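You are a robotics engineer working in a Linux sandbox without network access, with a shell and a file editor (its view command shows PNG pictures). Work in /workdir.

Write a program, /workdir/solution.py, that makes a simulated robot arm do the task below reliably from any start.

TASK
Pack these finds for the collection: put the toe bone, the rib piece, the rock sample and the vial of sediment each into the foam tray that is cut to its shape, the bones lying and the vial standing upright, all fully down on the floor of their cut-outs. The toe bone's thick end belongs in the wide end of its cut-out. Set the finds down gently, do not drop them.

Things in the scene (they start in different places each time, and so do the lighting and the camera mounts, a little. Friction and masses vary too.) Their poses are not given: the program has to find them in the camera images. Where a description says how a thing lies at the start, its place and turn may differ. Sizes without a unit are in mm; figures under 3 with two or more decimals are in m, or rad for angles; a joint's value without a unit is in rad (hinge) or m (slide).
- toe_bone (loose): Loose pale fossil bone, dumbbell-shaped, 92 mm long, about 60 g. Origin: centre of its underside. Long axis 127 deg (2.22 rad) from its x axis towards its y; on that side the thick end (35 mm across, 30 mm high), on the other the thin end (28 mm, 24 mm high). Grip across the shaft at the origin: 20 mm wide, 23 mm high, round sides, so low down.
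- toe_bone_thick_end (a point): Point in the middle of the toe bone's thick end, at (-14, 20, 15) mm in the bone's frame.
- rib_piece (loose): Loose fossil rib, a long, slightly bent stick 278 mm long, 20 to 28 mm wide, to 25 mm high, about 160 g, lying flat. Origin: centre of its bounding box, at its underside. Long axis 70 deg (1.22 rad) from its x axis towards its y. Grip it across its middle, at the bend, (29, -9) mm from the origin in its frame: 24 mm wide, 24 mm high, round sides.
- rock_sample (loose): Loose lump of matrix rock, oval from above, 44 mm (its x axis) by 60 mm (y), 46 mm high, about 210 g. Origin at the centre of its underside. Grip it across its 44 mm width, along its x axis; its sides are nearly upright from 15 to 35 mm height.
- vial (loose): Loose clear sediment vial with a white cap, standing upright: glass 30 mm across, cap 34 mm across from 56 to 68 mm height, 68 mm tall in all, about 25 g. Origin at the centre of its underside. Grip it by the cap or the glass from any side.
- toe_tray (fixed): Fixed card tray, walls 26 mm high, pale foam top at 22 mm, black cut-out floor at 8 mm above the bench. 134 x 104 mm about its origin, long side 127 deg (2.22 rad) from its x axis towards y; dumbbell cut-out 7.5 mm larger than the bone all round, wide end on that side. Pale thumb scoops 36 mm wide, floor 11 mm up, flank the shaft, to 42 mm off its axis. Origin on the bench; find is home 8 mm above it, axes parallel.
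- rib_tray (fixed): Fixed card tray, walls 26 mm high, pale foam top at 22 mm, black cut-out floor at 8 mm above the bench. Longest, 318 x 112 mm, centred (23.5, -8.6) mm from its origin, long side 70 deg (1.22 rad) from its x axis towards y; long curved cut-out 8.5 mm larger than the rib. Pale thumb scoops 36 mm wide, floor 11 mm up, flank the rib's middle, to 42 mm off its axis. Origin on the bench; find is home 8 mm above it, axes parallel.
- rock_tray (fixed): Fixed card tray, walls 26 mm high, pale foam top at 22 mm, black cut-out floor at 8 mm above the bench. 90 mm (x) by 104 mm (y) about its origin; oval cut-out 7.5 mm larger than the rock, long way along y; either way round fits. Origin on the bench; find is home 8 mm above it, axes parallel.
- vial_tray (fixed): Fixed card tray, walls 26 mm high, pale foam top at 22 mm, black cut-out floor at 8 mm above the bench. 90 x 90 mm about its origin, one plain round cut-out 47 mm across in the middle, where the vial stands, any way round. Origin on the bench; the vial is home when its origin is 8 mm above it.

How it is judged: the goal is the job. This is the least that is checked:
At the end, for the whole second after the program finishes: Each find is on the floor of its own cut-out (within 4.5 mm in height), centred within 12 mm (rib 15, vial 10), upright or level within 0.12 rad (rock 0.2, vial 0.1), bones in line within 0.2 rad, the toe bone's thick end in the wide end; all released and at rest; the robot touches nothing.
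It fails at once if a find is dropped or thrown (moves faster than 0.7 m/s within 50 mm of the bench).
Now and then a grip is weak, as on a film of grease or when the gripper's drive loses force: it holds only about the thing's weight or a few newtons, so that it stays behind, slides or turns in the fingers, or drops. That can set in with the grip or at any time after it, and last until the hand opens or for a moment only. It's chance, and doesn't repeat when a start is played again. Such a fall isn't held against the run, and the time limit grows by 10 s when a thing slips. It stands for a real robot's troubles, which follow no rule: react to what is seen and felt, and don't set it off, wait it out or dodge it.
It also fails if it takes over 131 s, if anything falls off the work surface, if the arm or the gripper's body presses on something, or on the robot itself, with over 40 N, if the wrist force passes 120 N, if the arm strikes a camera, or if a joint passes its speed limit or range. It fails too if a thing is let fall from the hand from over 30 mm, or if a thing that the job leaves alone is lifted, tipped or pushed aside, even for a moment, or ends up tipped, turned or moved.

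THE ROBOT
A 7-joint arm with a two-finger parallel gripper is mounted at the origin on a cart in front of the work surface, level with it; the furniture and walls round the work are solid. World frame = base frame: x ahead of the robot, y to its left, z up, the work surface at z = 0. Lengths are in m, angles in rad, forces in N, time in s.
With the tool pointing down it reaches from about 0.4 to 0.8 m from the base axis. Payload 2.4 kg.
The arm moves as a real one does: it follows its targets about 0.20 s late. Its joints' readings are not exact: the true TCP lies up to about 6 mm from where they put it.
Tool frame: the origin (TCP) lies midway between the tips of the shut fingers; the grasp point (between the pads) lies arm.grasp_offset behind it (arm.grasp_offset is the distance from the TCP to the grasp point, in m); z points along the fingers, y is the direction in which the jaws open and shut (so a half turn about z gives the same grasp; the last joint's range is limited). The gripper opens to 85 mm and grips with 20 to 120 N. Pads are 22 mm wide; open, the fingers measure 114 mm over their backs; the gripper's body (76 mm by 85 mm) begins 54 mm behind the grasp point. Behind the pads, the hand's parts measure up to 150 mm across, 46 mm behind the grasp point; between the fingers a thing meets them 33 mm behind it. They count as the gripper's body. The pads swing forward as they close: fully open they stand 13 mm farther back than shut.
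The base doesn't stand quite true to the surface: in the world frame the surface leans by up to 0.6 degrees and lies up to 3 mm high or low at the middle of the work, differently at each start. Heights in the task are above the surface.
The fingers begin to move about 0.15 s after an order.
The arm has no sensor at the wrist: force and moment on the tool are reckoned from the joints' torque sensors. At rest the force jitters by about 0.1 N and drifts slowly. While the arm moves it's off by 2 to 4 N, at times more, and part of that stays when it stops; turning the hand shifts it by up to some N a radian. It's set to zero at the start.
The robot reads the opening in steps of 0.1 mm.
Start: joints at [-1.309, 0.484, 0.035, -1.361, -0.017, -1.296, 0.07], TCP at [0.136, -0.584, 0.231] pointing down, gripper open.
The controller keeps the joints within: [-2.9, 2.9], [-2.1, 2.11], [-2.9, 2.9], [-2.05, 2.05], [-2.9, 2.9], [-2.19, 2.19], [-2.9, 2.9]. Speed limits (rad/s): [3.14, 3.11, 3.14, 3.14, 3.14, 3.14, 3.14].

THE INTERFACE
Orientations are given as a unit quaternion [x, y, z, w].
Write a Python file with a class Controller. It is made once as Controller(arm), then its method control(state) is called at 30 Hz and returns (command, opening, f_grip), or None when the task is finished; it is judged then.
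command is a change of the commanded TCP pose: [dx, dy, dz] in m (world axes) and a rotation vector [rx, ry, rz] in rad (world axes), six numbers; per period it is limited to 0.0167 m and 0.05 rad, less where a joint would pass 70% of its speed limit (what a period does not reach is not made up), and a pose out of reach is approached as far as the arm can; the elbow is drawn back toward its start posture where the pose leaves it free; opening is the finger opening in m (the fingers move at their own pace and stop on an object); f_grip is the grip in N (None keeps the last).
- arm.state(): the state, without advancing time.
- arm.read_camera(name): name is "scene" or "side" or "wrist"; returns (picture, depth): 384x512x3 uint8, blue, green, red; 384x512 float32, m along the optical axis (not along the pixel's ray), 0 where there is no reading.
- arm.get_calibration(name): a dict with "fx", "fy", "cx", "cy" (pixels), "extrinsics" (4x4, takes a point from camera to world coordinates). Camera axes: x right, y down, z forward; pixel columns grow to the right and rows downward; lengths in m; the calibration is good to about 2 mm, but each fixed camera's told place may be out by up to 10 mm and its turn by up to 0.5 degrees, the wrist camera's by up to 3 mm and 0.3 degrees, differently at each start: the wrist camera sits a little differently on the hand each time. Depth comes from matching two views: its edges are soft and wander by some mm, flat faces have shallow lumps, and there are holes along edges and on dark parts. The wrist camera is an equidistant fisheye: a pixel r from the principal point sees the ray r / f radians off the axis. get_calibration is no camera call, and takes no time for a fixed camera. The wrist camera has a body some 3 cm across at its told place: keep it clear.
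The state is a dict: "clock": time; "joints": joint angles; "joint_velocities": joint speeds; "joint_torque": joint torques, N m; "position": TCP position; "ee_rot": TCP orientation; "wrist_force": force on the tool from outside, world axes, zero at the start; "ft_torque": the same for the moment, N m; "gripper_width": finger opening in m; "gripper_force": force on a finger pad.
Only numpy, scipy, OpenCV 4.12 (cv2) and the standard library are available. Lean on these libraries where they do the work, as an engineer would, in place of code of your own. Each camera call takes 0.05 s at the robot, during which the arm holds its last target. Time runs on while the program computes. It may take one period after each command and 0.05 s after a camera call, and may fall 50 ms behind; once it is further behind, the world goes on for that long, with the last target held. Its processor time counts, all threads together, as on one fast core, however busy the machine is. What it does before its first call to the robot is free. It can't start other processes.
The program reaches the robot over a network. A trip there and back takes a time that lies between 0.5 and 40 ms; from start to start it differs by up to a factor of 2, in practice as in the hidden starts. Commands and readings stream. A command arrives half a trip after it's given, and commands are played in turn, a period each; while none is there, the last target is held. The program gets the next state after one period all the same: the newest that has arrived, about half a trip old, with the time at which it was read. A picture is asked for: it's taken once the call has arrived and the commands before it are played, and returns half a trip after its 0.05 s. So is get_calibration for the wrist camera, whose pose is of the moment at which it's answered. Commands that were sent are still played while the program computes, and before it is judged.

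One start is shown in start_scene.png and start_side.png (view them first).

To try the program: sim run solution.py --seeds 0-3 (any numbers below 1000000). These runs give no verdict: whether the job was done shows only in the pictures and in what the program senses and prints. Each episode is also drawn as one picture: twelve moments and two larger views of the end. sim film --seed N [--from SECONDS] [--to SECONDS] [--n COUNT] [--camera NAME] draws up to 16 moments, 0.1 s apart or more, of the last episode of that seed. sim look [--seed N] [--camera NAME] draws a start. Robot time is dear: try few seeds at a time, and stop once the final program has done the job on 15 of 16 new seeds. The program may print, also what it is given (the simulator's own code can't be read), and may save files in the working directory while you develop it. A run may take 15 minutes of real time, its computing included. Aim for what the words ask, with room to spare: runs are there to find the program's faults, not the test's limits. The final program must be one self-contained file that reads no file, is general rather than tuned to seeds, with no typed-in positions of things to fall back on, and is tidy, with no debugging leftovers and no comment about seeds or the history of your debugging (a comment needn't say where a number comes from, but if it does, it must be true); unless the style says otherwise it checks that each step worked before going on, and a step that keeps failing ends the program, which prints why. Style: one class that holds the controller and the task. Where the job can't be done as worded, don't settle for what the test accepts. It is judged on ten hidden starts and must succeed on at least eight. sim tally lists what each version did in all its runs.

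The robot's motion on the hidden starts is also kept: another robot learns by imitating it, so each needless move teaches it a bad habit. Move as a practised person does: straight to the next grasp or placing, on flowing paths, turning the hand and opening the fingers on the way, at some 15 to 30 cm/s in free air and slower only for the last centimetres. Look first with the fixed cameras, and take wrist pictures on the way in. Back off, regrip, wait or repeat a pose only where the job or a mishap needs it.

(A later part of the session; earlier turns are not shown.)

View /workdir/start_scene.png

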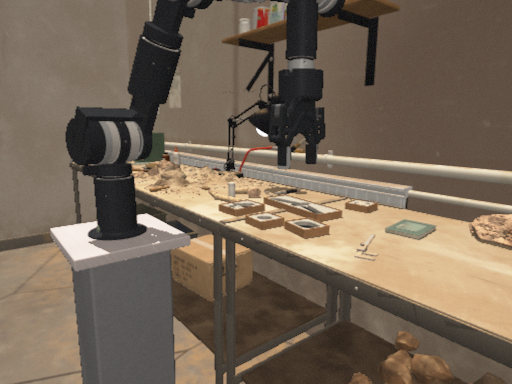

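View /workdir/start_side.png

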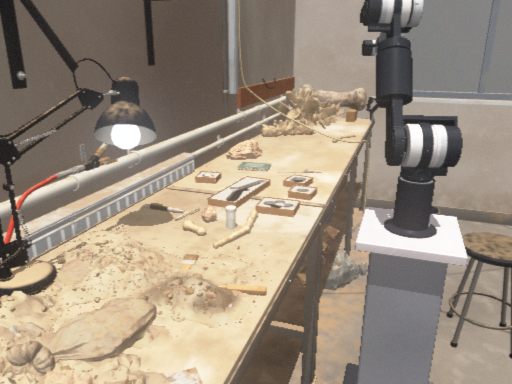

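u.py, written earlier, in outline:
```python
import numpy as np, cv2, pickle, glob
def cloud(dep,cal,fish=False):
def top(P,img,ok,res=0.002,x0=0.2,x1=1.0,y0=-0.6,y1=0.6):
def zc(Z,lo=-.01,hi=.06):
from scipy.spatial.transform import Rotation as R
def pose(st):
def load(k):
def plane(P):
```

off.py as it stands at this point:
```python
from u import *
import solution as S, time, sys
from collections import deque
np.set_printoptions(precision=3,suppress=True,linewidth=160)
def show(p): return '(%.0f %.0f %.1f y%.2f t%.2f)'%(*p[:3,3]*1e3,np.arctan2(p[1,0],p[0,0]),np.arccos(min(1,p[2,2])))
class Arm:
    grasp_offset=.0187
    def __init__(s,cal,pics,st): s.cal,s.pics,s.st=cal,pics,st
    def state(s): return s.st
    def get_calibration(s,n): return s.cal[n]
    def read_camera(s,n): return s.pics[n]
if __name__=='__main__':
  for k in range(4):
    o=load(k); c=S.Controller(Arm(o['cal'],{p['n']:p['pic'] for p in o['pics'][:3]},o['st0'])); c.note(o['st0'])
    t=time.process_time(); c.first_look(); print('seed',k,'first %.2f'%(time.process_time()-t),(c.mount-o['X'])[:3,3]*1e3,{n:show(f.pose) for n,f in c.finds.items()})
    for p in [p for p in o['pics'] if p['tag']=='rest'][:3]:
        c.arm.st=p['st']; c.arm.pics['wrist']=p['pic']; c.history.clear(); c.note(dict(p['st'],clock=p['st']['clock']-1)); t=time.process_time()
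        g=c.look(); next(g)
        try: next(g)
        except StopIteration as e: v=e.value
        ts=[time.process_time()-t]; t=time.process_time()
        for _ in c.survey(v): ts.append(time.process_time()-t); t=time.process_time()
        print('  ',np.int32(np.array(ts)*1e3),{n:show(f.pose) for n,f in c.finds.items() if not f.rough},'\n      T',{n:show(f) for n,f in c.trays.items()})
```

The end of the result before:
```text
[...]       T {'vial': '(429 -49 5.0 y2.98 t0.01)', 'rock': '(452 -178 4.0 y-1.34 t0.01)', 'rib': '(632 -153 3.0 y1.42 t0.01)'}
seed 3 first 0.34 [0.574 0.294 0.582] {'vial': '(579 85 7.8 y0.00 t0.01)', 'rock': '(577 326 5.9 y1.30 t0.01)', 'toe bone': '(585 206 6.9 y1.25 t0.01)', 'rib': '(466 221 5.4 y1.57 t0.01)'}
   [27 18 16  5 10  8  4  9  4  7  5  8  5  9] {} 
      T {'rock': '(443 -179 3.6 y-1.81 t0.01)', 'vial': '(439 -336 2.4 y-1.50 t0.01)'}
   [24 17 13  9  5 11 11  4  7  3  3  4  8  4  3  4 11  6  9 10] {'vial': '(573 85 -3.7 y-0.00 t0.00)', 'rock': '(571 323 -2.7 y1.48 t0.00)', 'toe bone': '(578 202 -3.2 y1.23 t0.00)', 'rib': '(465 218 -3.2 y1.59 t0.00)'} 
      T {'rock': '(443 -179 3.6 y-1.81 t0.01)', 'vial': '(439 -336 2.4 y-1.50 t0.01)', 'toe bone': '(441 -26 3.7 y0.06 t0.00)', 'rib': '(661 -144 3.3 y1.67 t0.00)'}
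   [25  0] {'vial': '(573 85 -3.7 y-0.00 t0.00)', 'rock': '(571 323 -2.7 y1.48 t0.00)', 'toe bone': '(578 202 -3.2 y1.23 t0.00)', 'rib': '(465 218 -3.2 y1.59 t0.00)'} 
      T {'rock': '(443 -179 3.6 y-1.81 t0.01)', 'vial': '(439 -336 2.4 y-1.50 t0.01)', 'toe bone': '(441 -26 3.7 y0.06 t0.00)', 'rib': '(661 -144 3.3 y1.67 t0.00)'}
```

```bash
cd /workdir; cat > tail.py <<'E'


import pickle, time
np.set_printoptions(precision=3,suppress=True,linewidth=170)
def show(p): return '(%.1f %.1f %.1f y%.2f t%.2f)'%(*p[:3,3]*1e3,np.arctan2(p[1,0],p[0,0]),np.arccos(min(1,abs(p[2,2]))))
Base=Controller
class Controller(Base):
    def __init__(s,arm):
        s.L=[];s.V=[];s.out=[];super().__init__(arm)
        s.arm=SimpleNamespace(grasp_offset=arm.grasp_offset,state=arm.state,get_calibration=arm.get_calibration,read_camera=s.rc); s._arm=arm
    def rc(s,n):
        s.pic=s._arm.read_camera(n); return s.pic
    def p(s,*a): print('  [%.1f]'%s.state['clock'],*a)
    def make_view(s,camera,depth,pose,tool=None):
        s.V.append(dict(t=s.state['clock'],pic=s.pic,pose=pose,tool=tool,st=s.state,cam=[k for k,v in s.cameras.items() if v is camera][0],bench=s.bench,trays=dict(s.trays),finds={k:dict(vars(v)) for k,v in s.finds.items()},first=dict(s.first_seen),relief=s.relief.astype('f2'),mount=s.mount))
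        return super().make_view(camera,depth,pose,tool)
    def control(s,st):
        try: r=super().control(st)
        except Exception:
            import traceback; print(traceback.format_exc()); r=None
        s.L.append(dict(st,stance=s.stance,open=s.opening,push=s.push(),lean=s.lean))
        if r is None:
            fn='d/r_%d.pkl'%(time.time_ns()//1000%10**9); pickle.dump((s.L,s.V),open(fn,'wb')); s.p(fn,'maxpush %.1f lean %.3f'%(max(np.linalg.norm(l['push']) for l in s.L),max(l['lean'] for l in s.L)),'j4 %.3f j7 %.2f'%(min(l['joints'][3] for l in s.L),max(abs(l['joints'][6]) for l in s.L)))
        return r
    def first_look(s):
        super().first_look(); s.p('fixed',list(s.finds))
    def search(s,f,w):
        s.p('SEARCH',w); yield from super().search(f,w)
    def pick(s,n):
        g=yield from super().pick(n); s.p('GRIP',n,g.stance,'w %.1f f %.0f cost %.1f rel %.2f'%(g.width*1e3,s.state['gripper_force'],g.cost,g.release_yaw),len(s.trays),*s.out); s.out=[]; return g
    def steer(s,goal,body):
        s.out.append('steer %s'%np.round((goal-s.goal())[:4]*[1e3,1e3,1e3,57],1)); s.st_=1; super().steer(goal,body); s.st_=0
    def travel(s,*a,**k):
        if getattr(s,'st_',0): s.out.append('REPLAN')
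        super().travel(*a,**k)
    def check_hold(s,n,g,v):
        b=g.in_hand; r=super().check_hold(n,g,v); t=s.shapes[n].tips
        s.out.append('hold %s %s %s'%('ok' if r else 'BAD',np.round((s.apply(g.in_hand,t)-s.apply(b,t))*1e3,1),np.round(Rotation.from_matrix(g.in_hand[:3,:3]@b[:3,:3].T).as_rotvec()*57).astype(int))); return r
    def land(s,*a):
        if s.limit_met: s.out.append('LIMIT')
        r=yield from super().land(*a)
        if abs(r)>1e-4: s.out.append('TOUCH %.1f'%(r*1e3))
        return r
    def place(s,n,g):
        try: yield from super().place(n,g)
        finally:
            s.p('   put',show(np.linalg.inv(s.trays[n])@s.finds[n].pose) if n in s.finds else None,'Fz %.1f'%max(l['push'][2] for l in s.L[-25:]),*s.out); s.out=[]
E
cat > go.sh <<'E'
cat solution.py tail.py $2 > dev.py; sim run dev.py --seeds $1 | tee -a runs.log | grep -v drawn
E
time sh go.sh 0-2
```

```text
seed 0: ran (33.34 s, 0.17 s of it while the program computed)
  peaks (forces smoothed over 0.04 s; joint_speed as a share of its limit): {'wrist_N': 12.43, 'joint_speed': 0.5}
  printed:
      [0.5] fixed ['toe bone', 'rib', 'rock']
      [6.0] GRIP rock [ 0.587  0.095  0.018 -0.928  0.007  0.005] w 40.1 f 60 cost 1.4 rel -1.79 4 steer [ -4.3   2.6 -12.   12.5] REPLAN steer [ 1.6  0.5 -0.7 -2.1]
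      [9.0]    put (-0.5 -0.3 -0.4 y3.11 t0.02) Fz 2.1 hold ok [ 0.6 -0.6  0.1] [ 0 -1  0] hold ok [-0.1  0.1 -0. ] [ 0  0 -1] steer [ 0.1  0.7 -0.  -1.1]
      [12.7] GRIP toe bone [ 0.6    0.175  0.009 -0.274  0.006  0.006] w 19.0 f 49 cost 0.3 rel -0.03 4 steer [  2.1 -11.3  11.7  -1.9] REPLAN steer [-0.5 -0.6 -0.2  1.1]
      [15.6]    put (0.0 -0.3 -0.2 y0.00 t0.00) Fz 1.0 hold ok [ 1.  -0.1  0.1] [ 0  0 -1] hold ok [ 0.  -0.1 -0.1] [0 0 0] steer [-1.7 -1.1 -1.2 -0.8]
      [18.8] GRIP vial [ 0.661  0.235  0.047 -0.524  0.006  0.006] w 33.0 f 30 cost 0.1 rel -0.56 4 steer [0. 0. 0. 0.] steer [-1.4  1.7  0.3  0. ]
      [22.9]    put (0.0 0.3 -0.7 y-1.83 t0.02) Fz 1.6 hold ok [1.8 0.  0.9] [1 0 0] hold ok [ 0.2 -0.7 -0.1] [0 1 0] steer [-2.5  1.1  0.2 -0.6]
      [27.1] GRIP rib [ 0.489  0.222  0.01  -1.674  0.004  0.002] w 21.6 f 77 cost 3.3 rel 1.54 4 steer [ 1.4 -8.1 11.6 -1.1] REPLAN steer [ 0.6 -1.3 -0.4 -0.1]
      [31.3]    put (-0.7 -0.1 -0.0 y0.01 t0.02) Fz 2.7 hold ok [-0.5 -0.   0.2] [-1  0  1] hold ok [-0.6  0.1  0.1] [0 0 0] steer [ 0.1  0.9 -0.9  0.6]
    All four finds are seated in their trays.
      [32.0] d/r_73794511.pkl maxpush 22.6 lean 0.000 j4 -1.996 j7 2.10
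seed 1: ran (33.47 s, 0.08 s of it while the program computed)
  peaks (forces smoothed over 0.04 s; joint_speed as a share of its limit): {'wrist_N': 11.25, 'joint_speed': 0.48}
  printed:
      [0.4] fixed ['vial', 'rock', 'rib']
      [5.5] GRIP vial [ 0.536  0.24   0.041 -1.309 -0.002  0.015] w 33.0 f 30 cost 0.1 rel -1.19 4 steer [-3.8  2.6  0.3  0. ] steer [ 0.4  0.9 -0.9 -0. ]
      [8.4]    put (-0.5 -1.2 -0.5 y0.00 t0.01) Fz 1.3 hold ok [ 0.8  0.2 -1.1] [0 0 0] hold ok [ 0.3 -0.1 -0.1] [0 0 0] steer [ 0.4  1.5 -0.9 -0.5]
      [10.9] GRIP toe bone [ 0.602  0.078  0.003 -1.417  0.     0.015] w 19.2 f 49 cost 1.6 rel 0.11 4 steer [ 0.  0. -0.  0.] steer [0.  0.  0.5 0.5]
      [14.3]    put (0.0 -0.2 0.8 y0.01 t0.00) Fz 0.9 hold ok [ 0.3  0.1 -0.6] [ 0  0 -1] hold ok [-0.1 -0.1  0. ] [0 0 0] steer [ 0.8  1.1 -0.9 -1.9]
      [18.7] GRIP rib [ 0.327  0.275  0.006  1.543 -0.006  0.017] w 21.7 f 78 cost 3.9 rel -1.61 4 steer [ -3.7 -23.1   0.8  16.2] REPLAN steer [ 0.4  1.2 -0.4 -0.4]
      [22.9]    put (-0.6 0.6 1.4 y0.01 t0.01) Fz 8.4 hold ok [ 0.4  0.2 -0.8] [-1  0  1] hold ok [-0.5 -0.3  0.1] [0 0 0] steer [ 2.  -1.1 -0.   0.5]
      [26.8] GRIP rock [ 0.619  0.352  0.012  0.171 -0.005  0.015] w 40.5 f 61 cost 1.6 rel 1.52 4 steer [-1.3 -0.3  0.9  5. ] steer [-0.5 -0.2 -0.3  2. ]
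      [31.4]    put (0.1 -0.3 0.6 y-0.01 t0.02) Fz 2.7 hold ok [ 2.   0.1 -0.7] [ 0 -1 -1] hold ok [ 0.1 -0.3 -0.2] [1 0 1] steer [-1.  -4.4 -0.7  0.7]
    All four finds are seated in their trays.
      [32.1] d/r_74449657.pkl maxpush 17.8 lean 0.042 j4 -2.032 j7 2.18
seed 2: ran (44.14 s, 0.12 s of it while the program computed)
  peaks (forces smoothed over 0.04 s; joint_speed as a share of its limit): {'wrist_N': 9.18, 'joint_speed': 0.64}
  printed:
      [0.3] fixed ['vial', 'rock', 'toe bone', 'rib']
      [5.9] GRIP vial [ 0.574  0.311  0.042 -1.309  0.002  0.007] w 33.0 f 30 cost 0.1 rel -1.21 4 steer [-11.2 -16.1   2.8   0. ] steer [0.4 0.2 1.6 0. ]
      [6.6]    put None Fz 5.4 hold BAD [0. 0. 0.] [0 0 0]
    6.6 s, vial: it slipped out of the fingers
    11.0 s, vial: it could not be made out from close by
      [17.1] GRIP toe bone [0.638 0.255 0.004 1.328 0.003 0.008] w 19.0 f 47 cost 1.4 rel -0.02 4 steer [0. 0. 0. 0.] steer [0. 0. 0. 0.] steer [ 1.4  0.8  0.6 -0.9] LIMIT
      [21.5]    put (1.8 -0.6 0.3 y-0.01 t0.00) Fz 0.6 hold ok [ 1.4 -0.2 -0.8] [ 0  0 -1] hold ok [ 0.  0. -0.] [0 0 0] steer [-0.  -0.9  0.8 -0.6]
      [26.1] GRIP vial [ 0.57   0.308  0.042  0.    -0.004  0.002] w 33.0 f 30 cost 0.1 rel 0.10 4 steer [ 0. -0.  0.  0.] steer [ 0.2 -0.   0.7 -0. ]
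      [29.2]    put (-1.7 0.1 0.0 y-2.88 t0.00) Fz 1.3 hold ok [ 0.8  0.1 -0.3] [0 0 0] hold ok [ 0.4  0.5 -0.1] [0 0 0] steer [-0.7 -0.3 -0.4 -0. ]
      [32.3] GRIP rock [ 0.524  0.102  0.013 -1.414  0.005  0.008] w 40.7 f 61 cost 0.2 rel -1.35 4 steer [ 0. -0.  0.  0.] steer [ 0.9 -1.5  0.8  3.6]
      [35.2]    put (0.9 1.7 0.7 y3.12 t0.00) Fz 3.3 hold ok [-0.6  0.1 -0.6] [1 0 2] hold ok [0. 0. 0.] [-1 -1  0] steer [ 1.3 -0.1 -0.1  1.4]
      [38.8] GRIP rib [ 0.522  0.24   0.005 -0.496  0.003  0.008] w 21.7 f 78 cost 1.3 rel -1.72 4 steer [0. 0. 0. 0.] steer [ 1.1 -2.   0.5 -0.4]
      [42.1]    put (0.4 -1.6 0.3 y-0.00 t0.02) Fz 1.0 hold ok [ 0.4 -0.  -0.9] [1 0 0] hold ok [0.2 0.  0.2] [-1  0  0] steer [1.  1.4 1.6 0.5]
    All four finds are seated in their trays.
      [42.8] d/r_151013850.pkl maxpush 18.1 lean 0.000 j4 -2.008 j7 1.98
3 run

real	3m15.168s
user	0m0.057s
sys	0m0.023s
```

```bash
cd /workdir; grep drawn runs.log; cat > pl.py <<'E'
from u import *
import sys
def plot(fn,t0=0,t1=None):
    L,V=pickle.load(open(fn,'rb')); t=np.array([l['clock'] for l in L]); t1=t1 or t[-1]
    P=np.array([l['position'] for l in L]); F=np.array([l['wrist_force'] for l in L]); U=np.array([l['push'] for l in L])
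    v=np.linalg.norm(np.gradient(P,t+np.arange(len(t))*1e-9,axis=0),axis=1); rows=[]
    for nm,ys,lo,hi in (('speed / z / width',[v,P[:,2],[l['gripper_width'] for l in L]],0,.45),('force xyz',F.T,-25,25),('push xyz',U.T,-25,25),('gripF',[[l['gripper_force'] for l in L]],0,100)):
        I=np.full((240,1900,3),255,np.uint8); X=lambda a:(np.array(a)-t0)/(t1-t0)*1900
        for s in range(int(t0),int(t1)+1): cv2.line(I,(int(X(s)),0),(int(X(s)),240),(220,)*3); cv2.putText(I,str(s),(int(X(s)),236),0,.35,0)
        I[::48]=200
        for w in V: cv2.line(I,(int(X(w['t'])),0),(int(X(w['t'])),15),(255,0,255),2)
        for y,c in zip(ys,((0,0,255),(0,160,0),(255,0,0))): cv2.polylines(I,[np.int32(np.c_[X(t),(hi-np.array(y))/(hi-lo)*239])],0,c)
        cv2.putText(I,'%s %s..%s'%(nm,lo,hi),(5,30),0,.5,0); rows.append(I)
    cv2.imwrite('a.png',np.vstack(rows))
def sheet(fn,t0=0,t1=999,out='b.png'):
    L,V=pickle.load(open(fn,'rb')); T=[]
    for w in V:
        if t0<=w['t']<=t1: I=cv2.resize(w['pic'][0],(384,288),interpolation=cv2.INTER_AREA); cv2.putText(I,'%.1f'%w['t'],(5,20),0,.6,(0,255,255),2); T.append(I)
    T+=[0*T[0]]*(-len(T)%5); cv2.imwrite(out,np.vstack([np.hstack(T[i:i+5]) for i in range(0,len(T),5)]))
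if __name__=='__main__':
    a=[float(x) for x in sys.argv[2:]]; plot(sys.argv[1],*a); sheet(sys.argv[1],*a)
E
python3 pl.py d/r_151013850.pkl 0 30
```

View /workdir/a.png

View /workdir/b.png

```text
seed 0 drawn, picture: /workdir/pics/film_13_0.png
seed 1 drawn, picture: /workdir/pics/film_13_1.png
seed 2 drawn, picture: /workdir/pics/film_13_2.png
```

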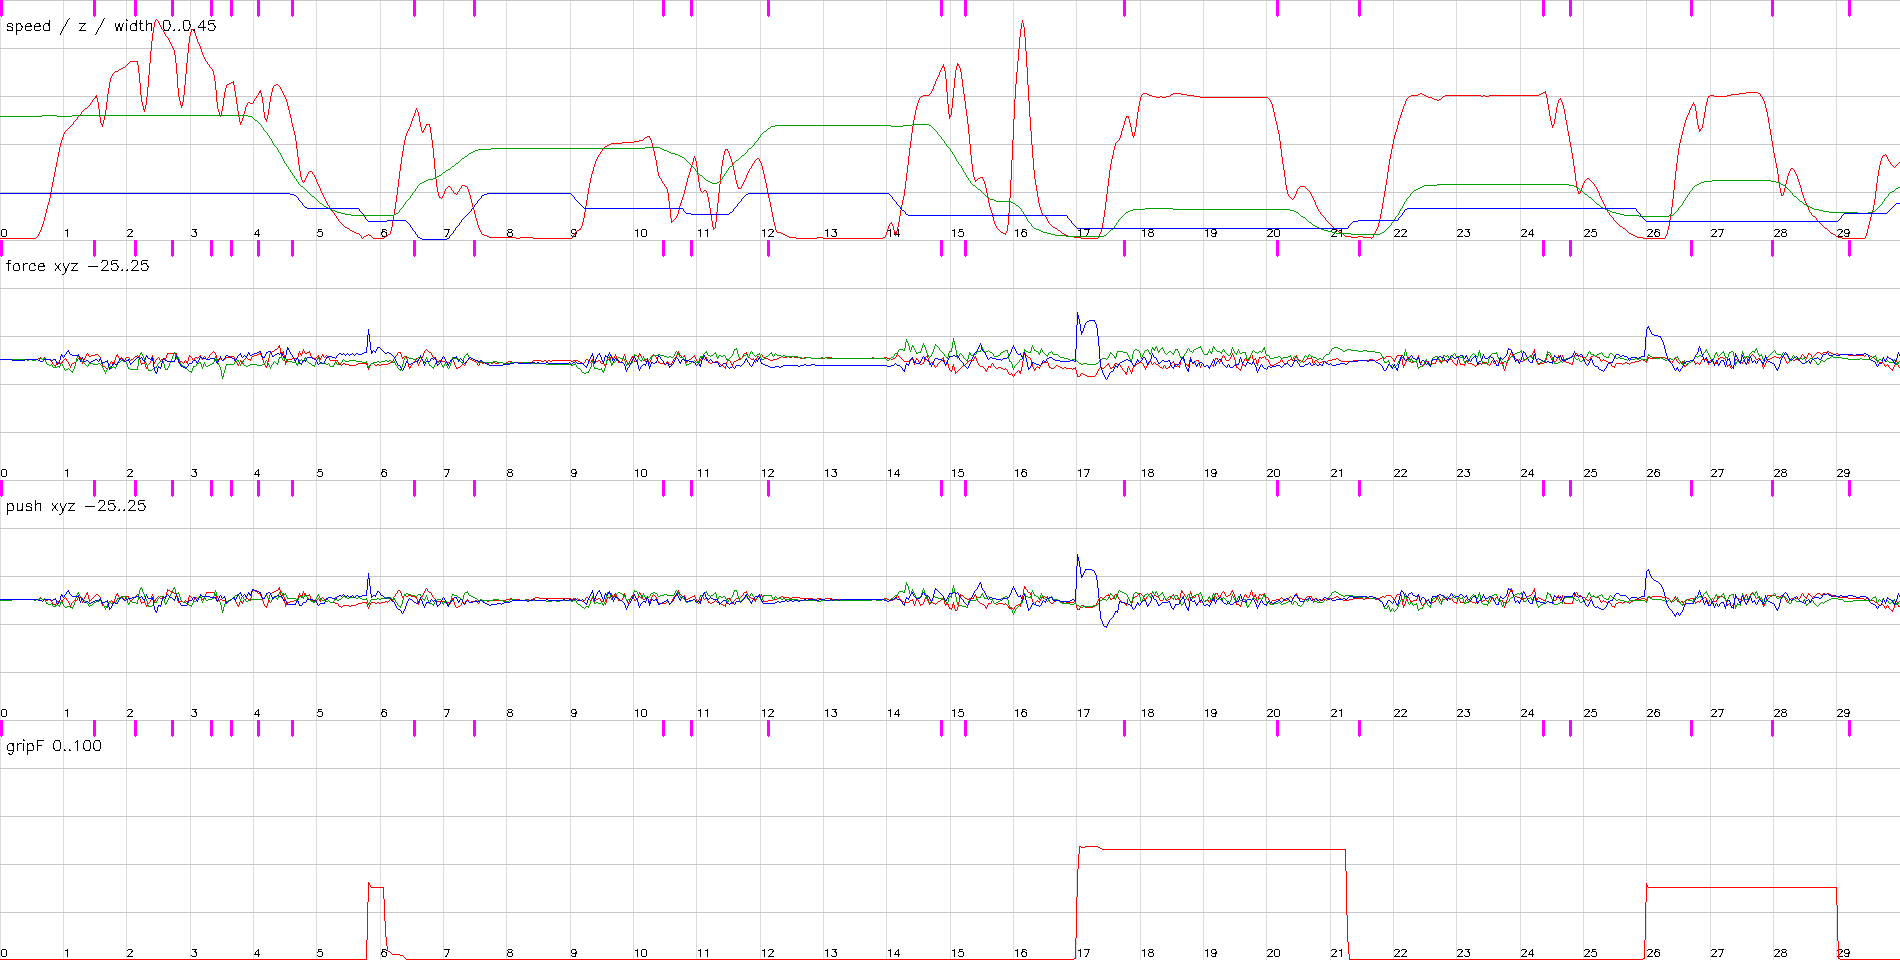

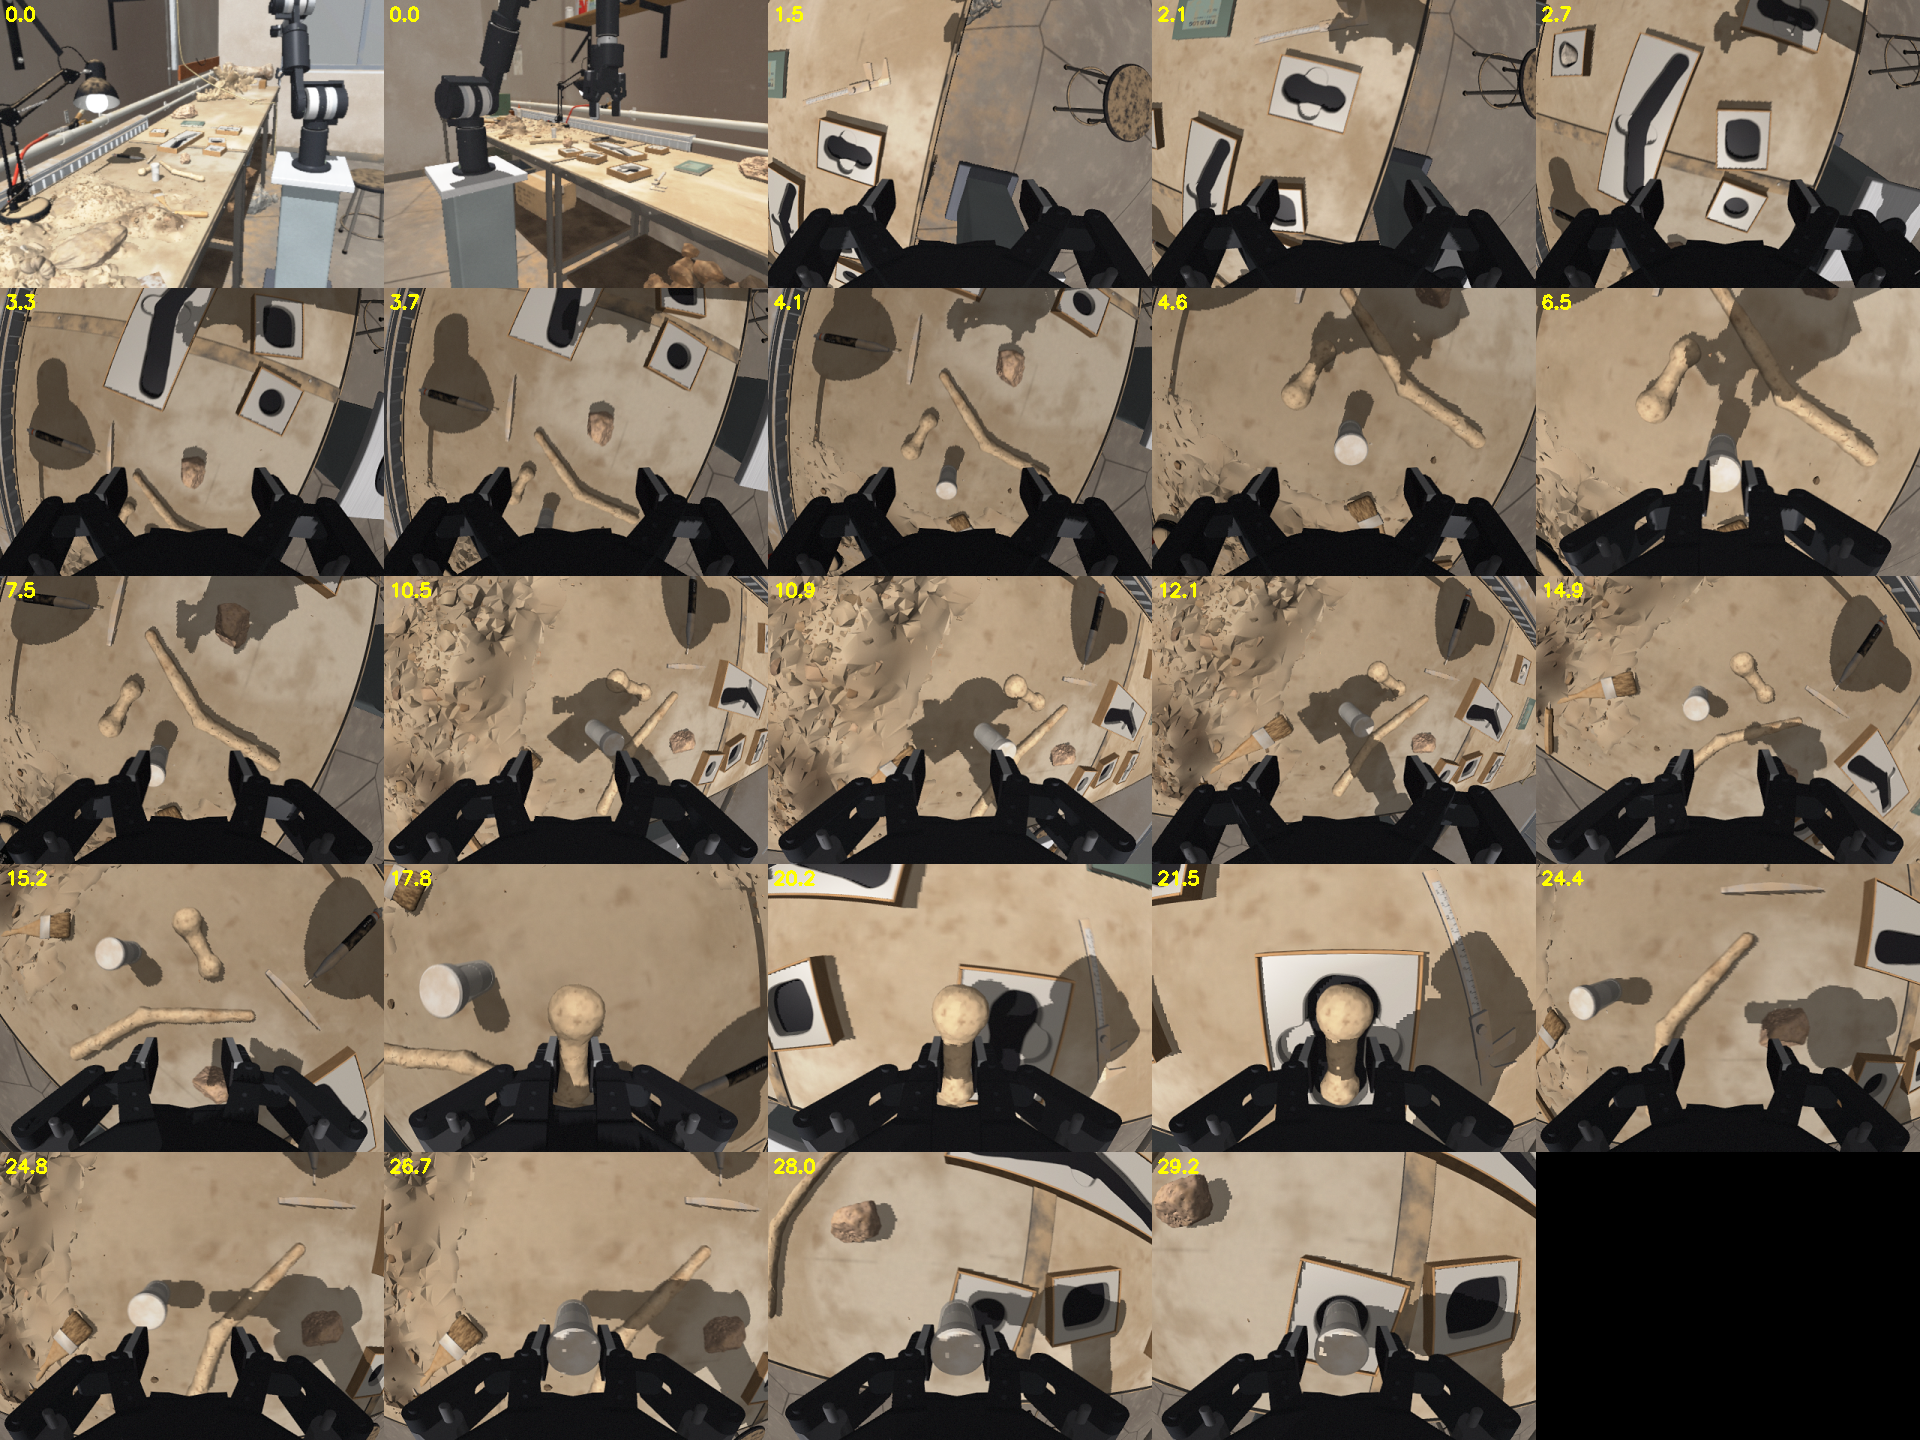

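```bash
cd /workdir; cat > rp.py <<'E'
from off import *
from types import SimpleNamespace as NS
o=load(0)
c=S.Controller(Arm(o['cal'],{p['n']:p['pic'] for p in o['pics'][:3]},o['st0'])); c.note(o['st0']); c.first_look()
def restore(w):
    c.state=w['st'];c.bench=w['bench'];c.trays=dict(w['trays']);c.finds={k:NS(**v) for k,v in w['finds'].items()};c.first_seen=dict(w['first']);c.relief=w['relief'].astype('f');c.mount=w['mount']
    if w['tool'] is not None: c.stance=c.stances_for(w['tool'])[0]
    return c.make_view(c.cameras[w['cam']],w['pic'][1],w['pose'],w['tool'])
def at(fn,t):
    L,V=pickle.load(open(fn,'rb')); return restore(min(V,key=lambda w:abs(w['t']-t)))
def detail(v,name,tumbled):
    for lump in c.lumps(v,tumbled):
        ln=max(cv2.minAreaRect(lump[:,:2].astype('f'))[1]); top=np.percentile(c.height(lump,v.bench),98)
        print('lump',lump.mean(0),len(lump),'len %.3f top %.3f'%(ln,top))
        if ln>c.shapes[name].size.max()+.04: continue
        pts=c.thin(lump,200)
        for flat in (True,False)[:1+tumbled]:
            r=[]
            for st in c.first_guesses(name,v,pts,flat):
                p=c.fit_find(name,pts,st,flat,v.tolerance); g=c.gaps(name,p,pts)/v.tolerance; s,k=c.agreement(name,v,p); e=np.mean(np.exp(-2*g*g)); r.append((2*e-3*k,e,s,k,show(p)))
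            for x in sorted(r)[::-1][:2]: print('     ',flat,'score %.2f fit %.2f seen %.2f contra %.2f %s'%x)
E
python3 -c "
from rp import *
detail(at('d/r_151013850.pkl',7.5),'vial',True);print()
detail(at('d/r_151013850.pkl',12.1),'vial',True);print()
detail(at('d/r_73794511.pkl',0),'vial',False)
"; python3 pl.py d/r_73794511.pkl
```

View /workdir/a.png

View /workdir/pics/film_13_0.png

```text
lump [0.565 0.302 0.064] 346 len 0.030 top 0.070
      True score 1.68 fit 0.90 seen 0.41 contra 0.04 (571 309 -1.7 y0.00 t0.01)
      False score 0.17 fit 0.78 seen 0.30 contra 0.46 (556 265 52.2 y1.92 t1.57)
      False score 0.04 fit 0.80 seen 0.36 contra 0.52 (566 349 53.3 y1.76 t1.59)
lump [0.637 0.491 0.037] 305 len 0.043 top 0.049
      True score -0.52 fit 0.26 seen 0.05 contra 0.35 (633 495 -1.8 y0.00 t0.01)
      False score 1.35 fit 0.68 seen 0.42 contra 0.01 (668 492 -25.8 y-1.58 t0.45)
      False score 1.34 fit 0.68 seen 0.44 contra 0.01 (667 493 -25.9 y-2.50 t0.45)
lump [0.761 0.464 0.03 ] 76 len 0.018 top 0.037
      True score 0.70 fit 0.46 seen 0.02 contra 0.07 (753 476 -2.6 y0.00 t0.01)
      False score 0.82 fit 0.80 seen 0.40 contra 0.26 (765 508 -24.1 y-1.74 t0.56)
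      False score 0.77 fit 0.79 seen 0.42 contra 0.27 (785 497 34.7 y1.62 t2.05)

lump [0.38  0.631 0.012] 42 len 0.052 top 0.015
      True score 0.25 fit 0.35 seen 0.05 contra 0.15 (386 639 -0.5 y0.00 t0.00)
      False score 1.79 fit 0.90 seen 0.17 contra 0.00 (420 615 2.0 y-0.45 t1.69)
      False score 1.79 fit 0.90 seen 0.18 contra 0.00 (420 615 2.0 y-0.37 t1.69)
lump [0.445 0.533 0.02 ] 2301 len 0.182 top 0.040
lump [0.644 0.492 0.039] 3526 len 0.089 top 0.053
      True score -2.80 fit 0.10 seen 0.00 contra 1.00 (644 493 0.6 y0.00 t0.00)
      False score 0.40 fit 0.37 seen 0.84 contra 0.11 (624 468 14.7 y0.71 t1.16)
      False score 0.32 fit 0.37 seen 0.82 contra 0.14 (624 468 14.7 y0.39 t1.17)
lump [0.638 0.623 0.014] 135 len 0.050 top 0.027
      True score 0.68 fit 0.34 seen 0.00 contra 0.00 (642 634 0.2 y0.00 t0.00)
      False score 1.71 fit 0.85 seen 0.42 contra 0.00 (607 634 -14.0 y-0.01 t1.21)
      False score 1.71 fit 0.85 seen 0.42 contra 0.00 (607 634 -14.0 y-0.73 t1.21)
lump [ 0.808 -0.22   0.019] 114 len 0.082 top 0.023
      True score -2.14 fit 0.17 seen 0.17 contra 0.83 (810 -230 3.4 y0.00 t0.00)
      False score 0.68 fit 0.69 seen 0.77 contra 0.23 (780 -239 17.8 y0.11 t1.53)
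      False score 0.63 fit 0.69 seen 0.75 contra 0.25 (780 -239 17.5 y-0.33 t1.51)

lump [0.527 0.587 0.02 ] 3790 len 0.414 top 0.046
lump [ 0.381 -0.299  0.005] 121 len 0.098 top 0.024
      True score -1.84 fit 0.11 seen 0.25 contra 0.69 (379 -297 -13.1 y0.00 t0.01)
lump [ 0.454 -0.033  0.007] 295 len 0.131 top 0.024
lump [0.488 0.74  0.035] 465 len 0.085 top 0.050
      True score 0.30 fit 0.45 seen 0.43 contra 0.20 (490 739 -2.9 y0.00 t0.01)
lump [ 0.529 -0.197  0.005] 208 len 0.121 top 0.025
lump [0.498 0.25  0.008] 189 len 0.260 top 0.023
lump [0.598 0.197 0.007] 68 len 0.077 top 0.024
      True score -2.14 fit 0.38 seen 0.03 contra 0.97 (600 203 -8.9 y0.00 t0.01)
lump [0.577 0.128 0.015] 82 len 0.037 top 0.037
      True score 0.12 fit 0.67 seen 0.60 contra 0.40 (581 119 -9.7 y0.00 t0.01)
lump [ 0.667 -0.075  0.006] 331 len 0.305 top 0.024
lump [ 0.678 -0.489 -0.001] 94 len 0.107 top 0.020
      True score -1.79 fit 0.14 seen 0.22 contra 0.69 (677 -489 -16.3 y0.00 t0.01)
lump [ 0.692 -0.244  0.001] 127 len 0.176 top 0.019
lump [0.655 0.256 0.028] 92 len 0.033 top 0.064
      True score 1.04 fit 0.78 seen 0.83 contra 0.17 (662 247 -8.7 y0.00 t0.01)
lump [ 0.802 -0.226  0.004] 121 len 0.115 top 0.025
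```

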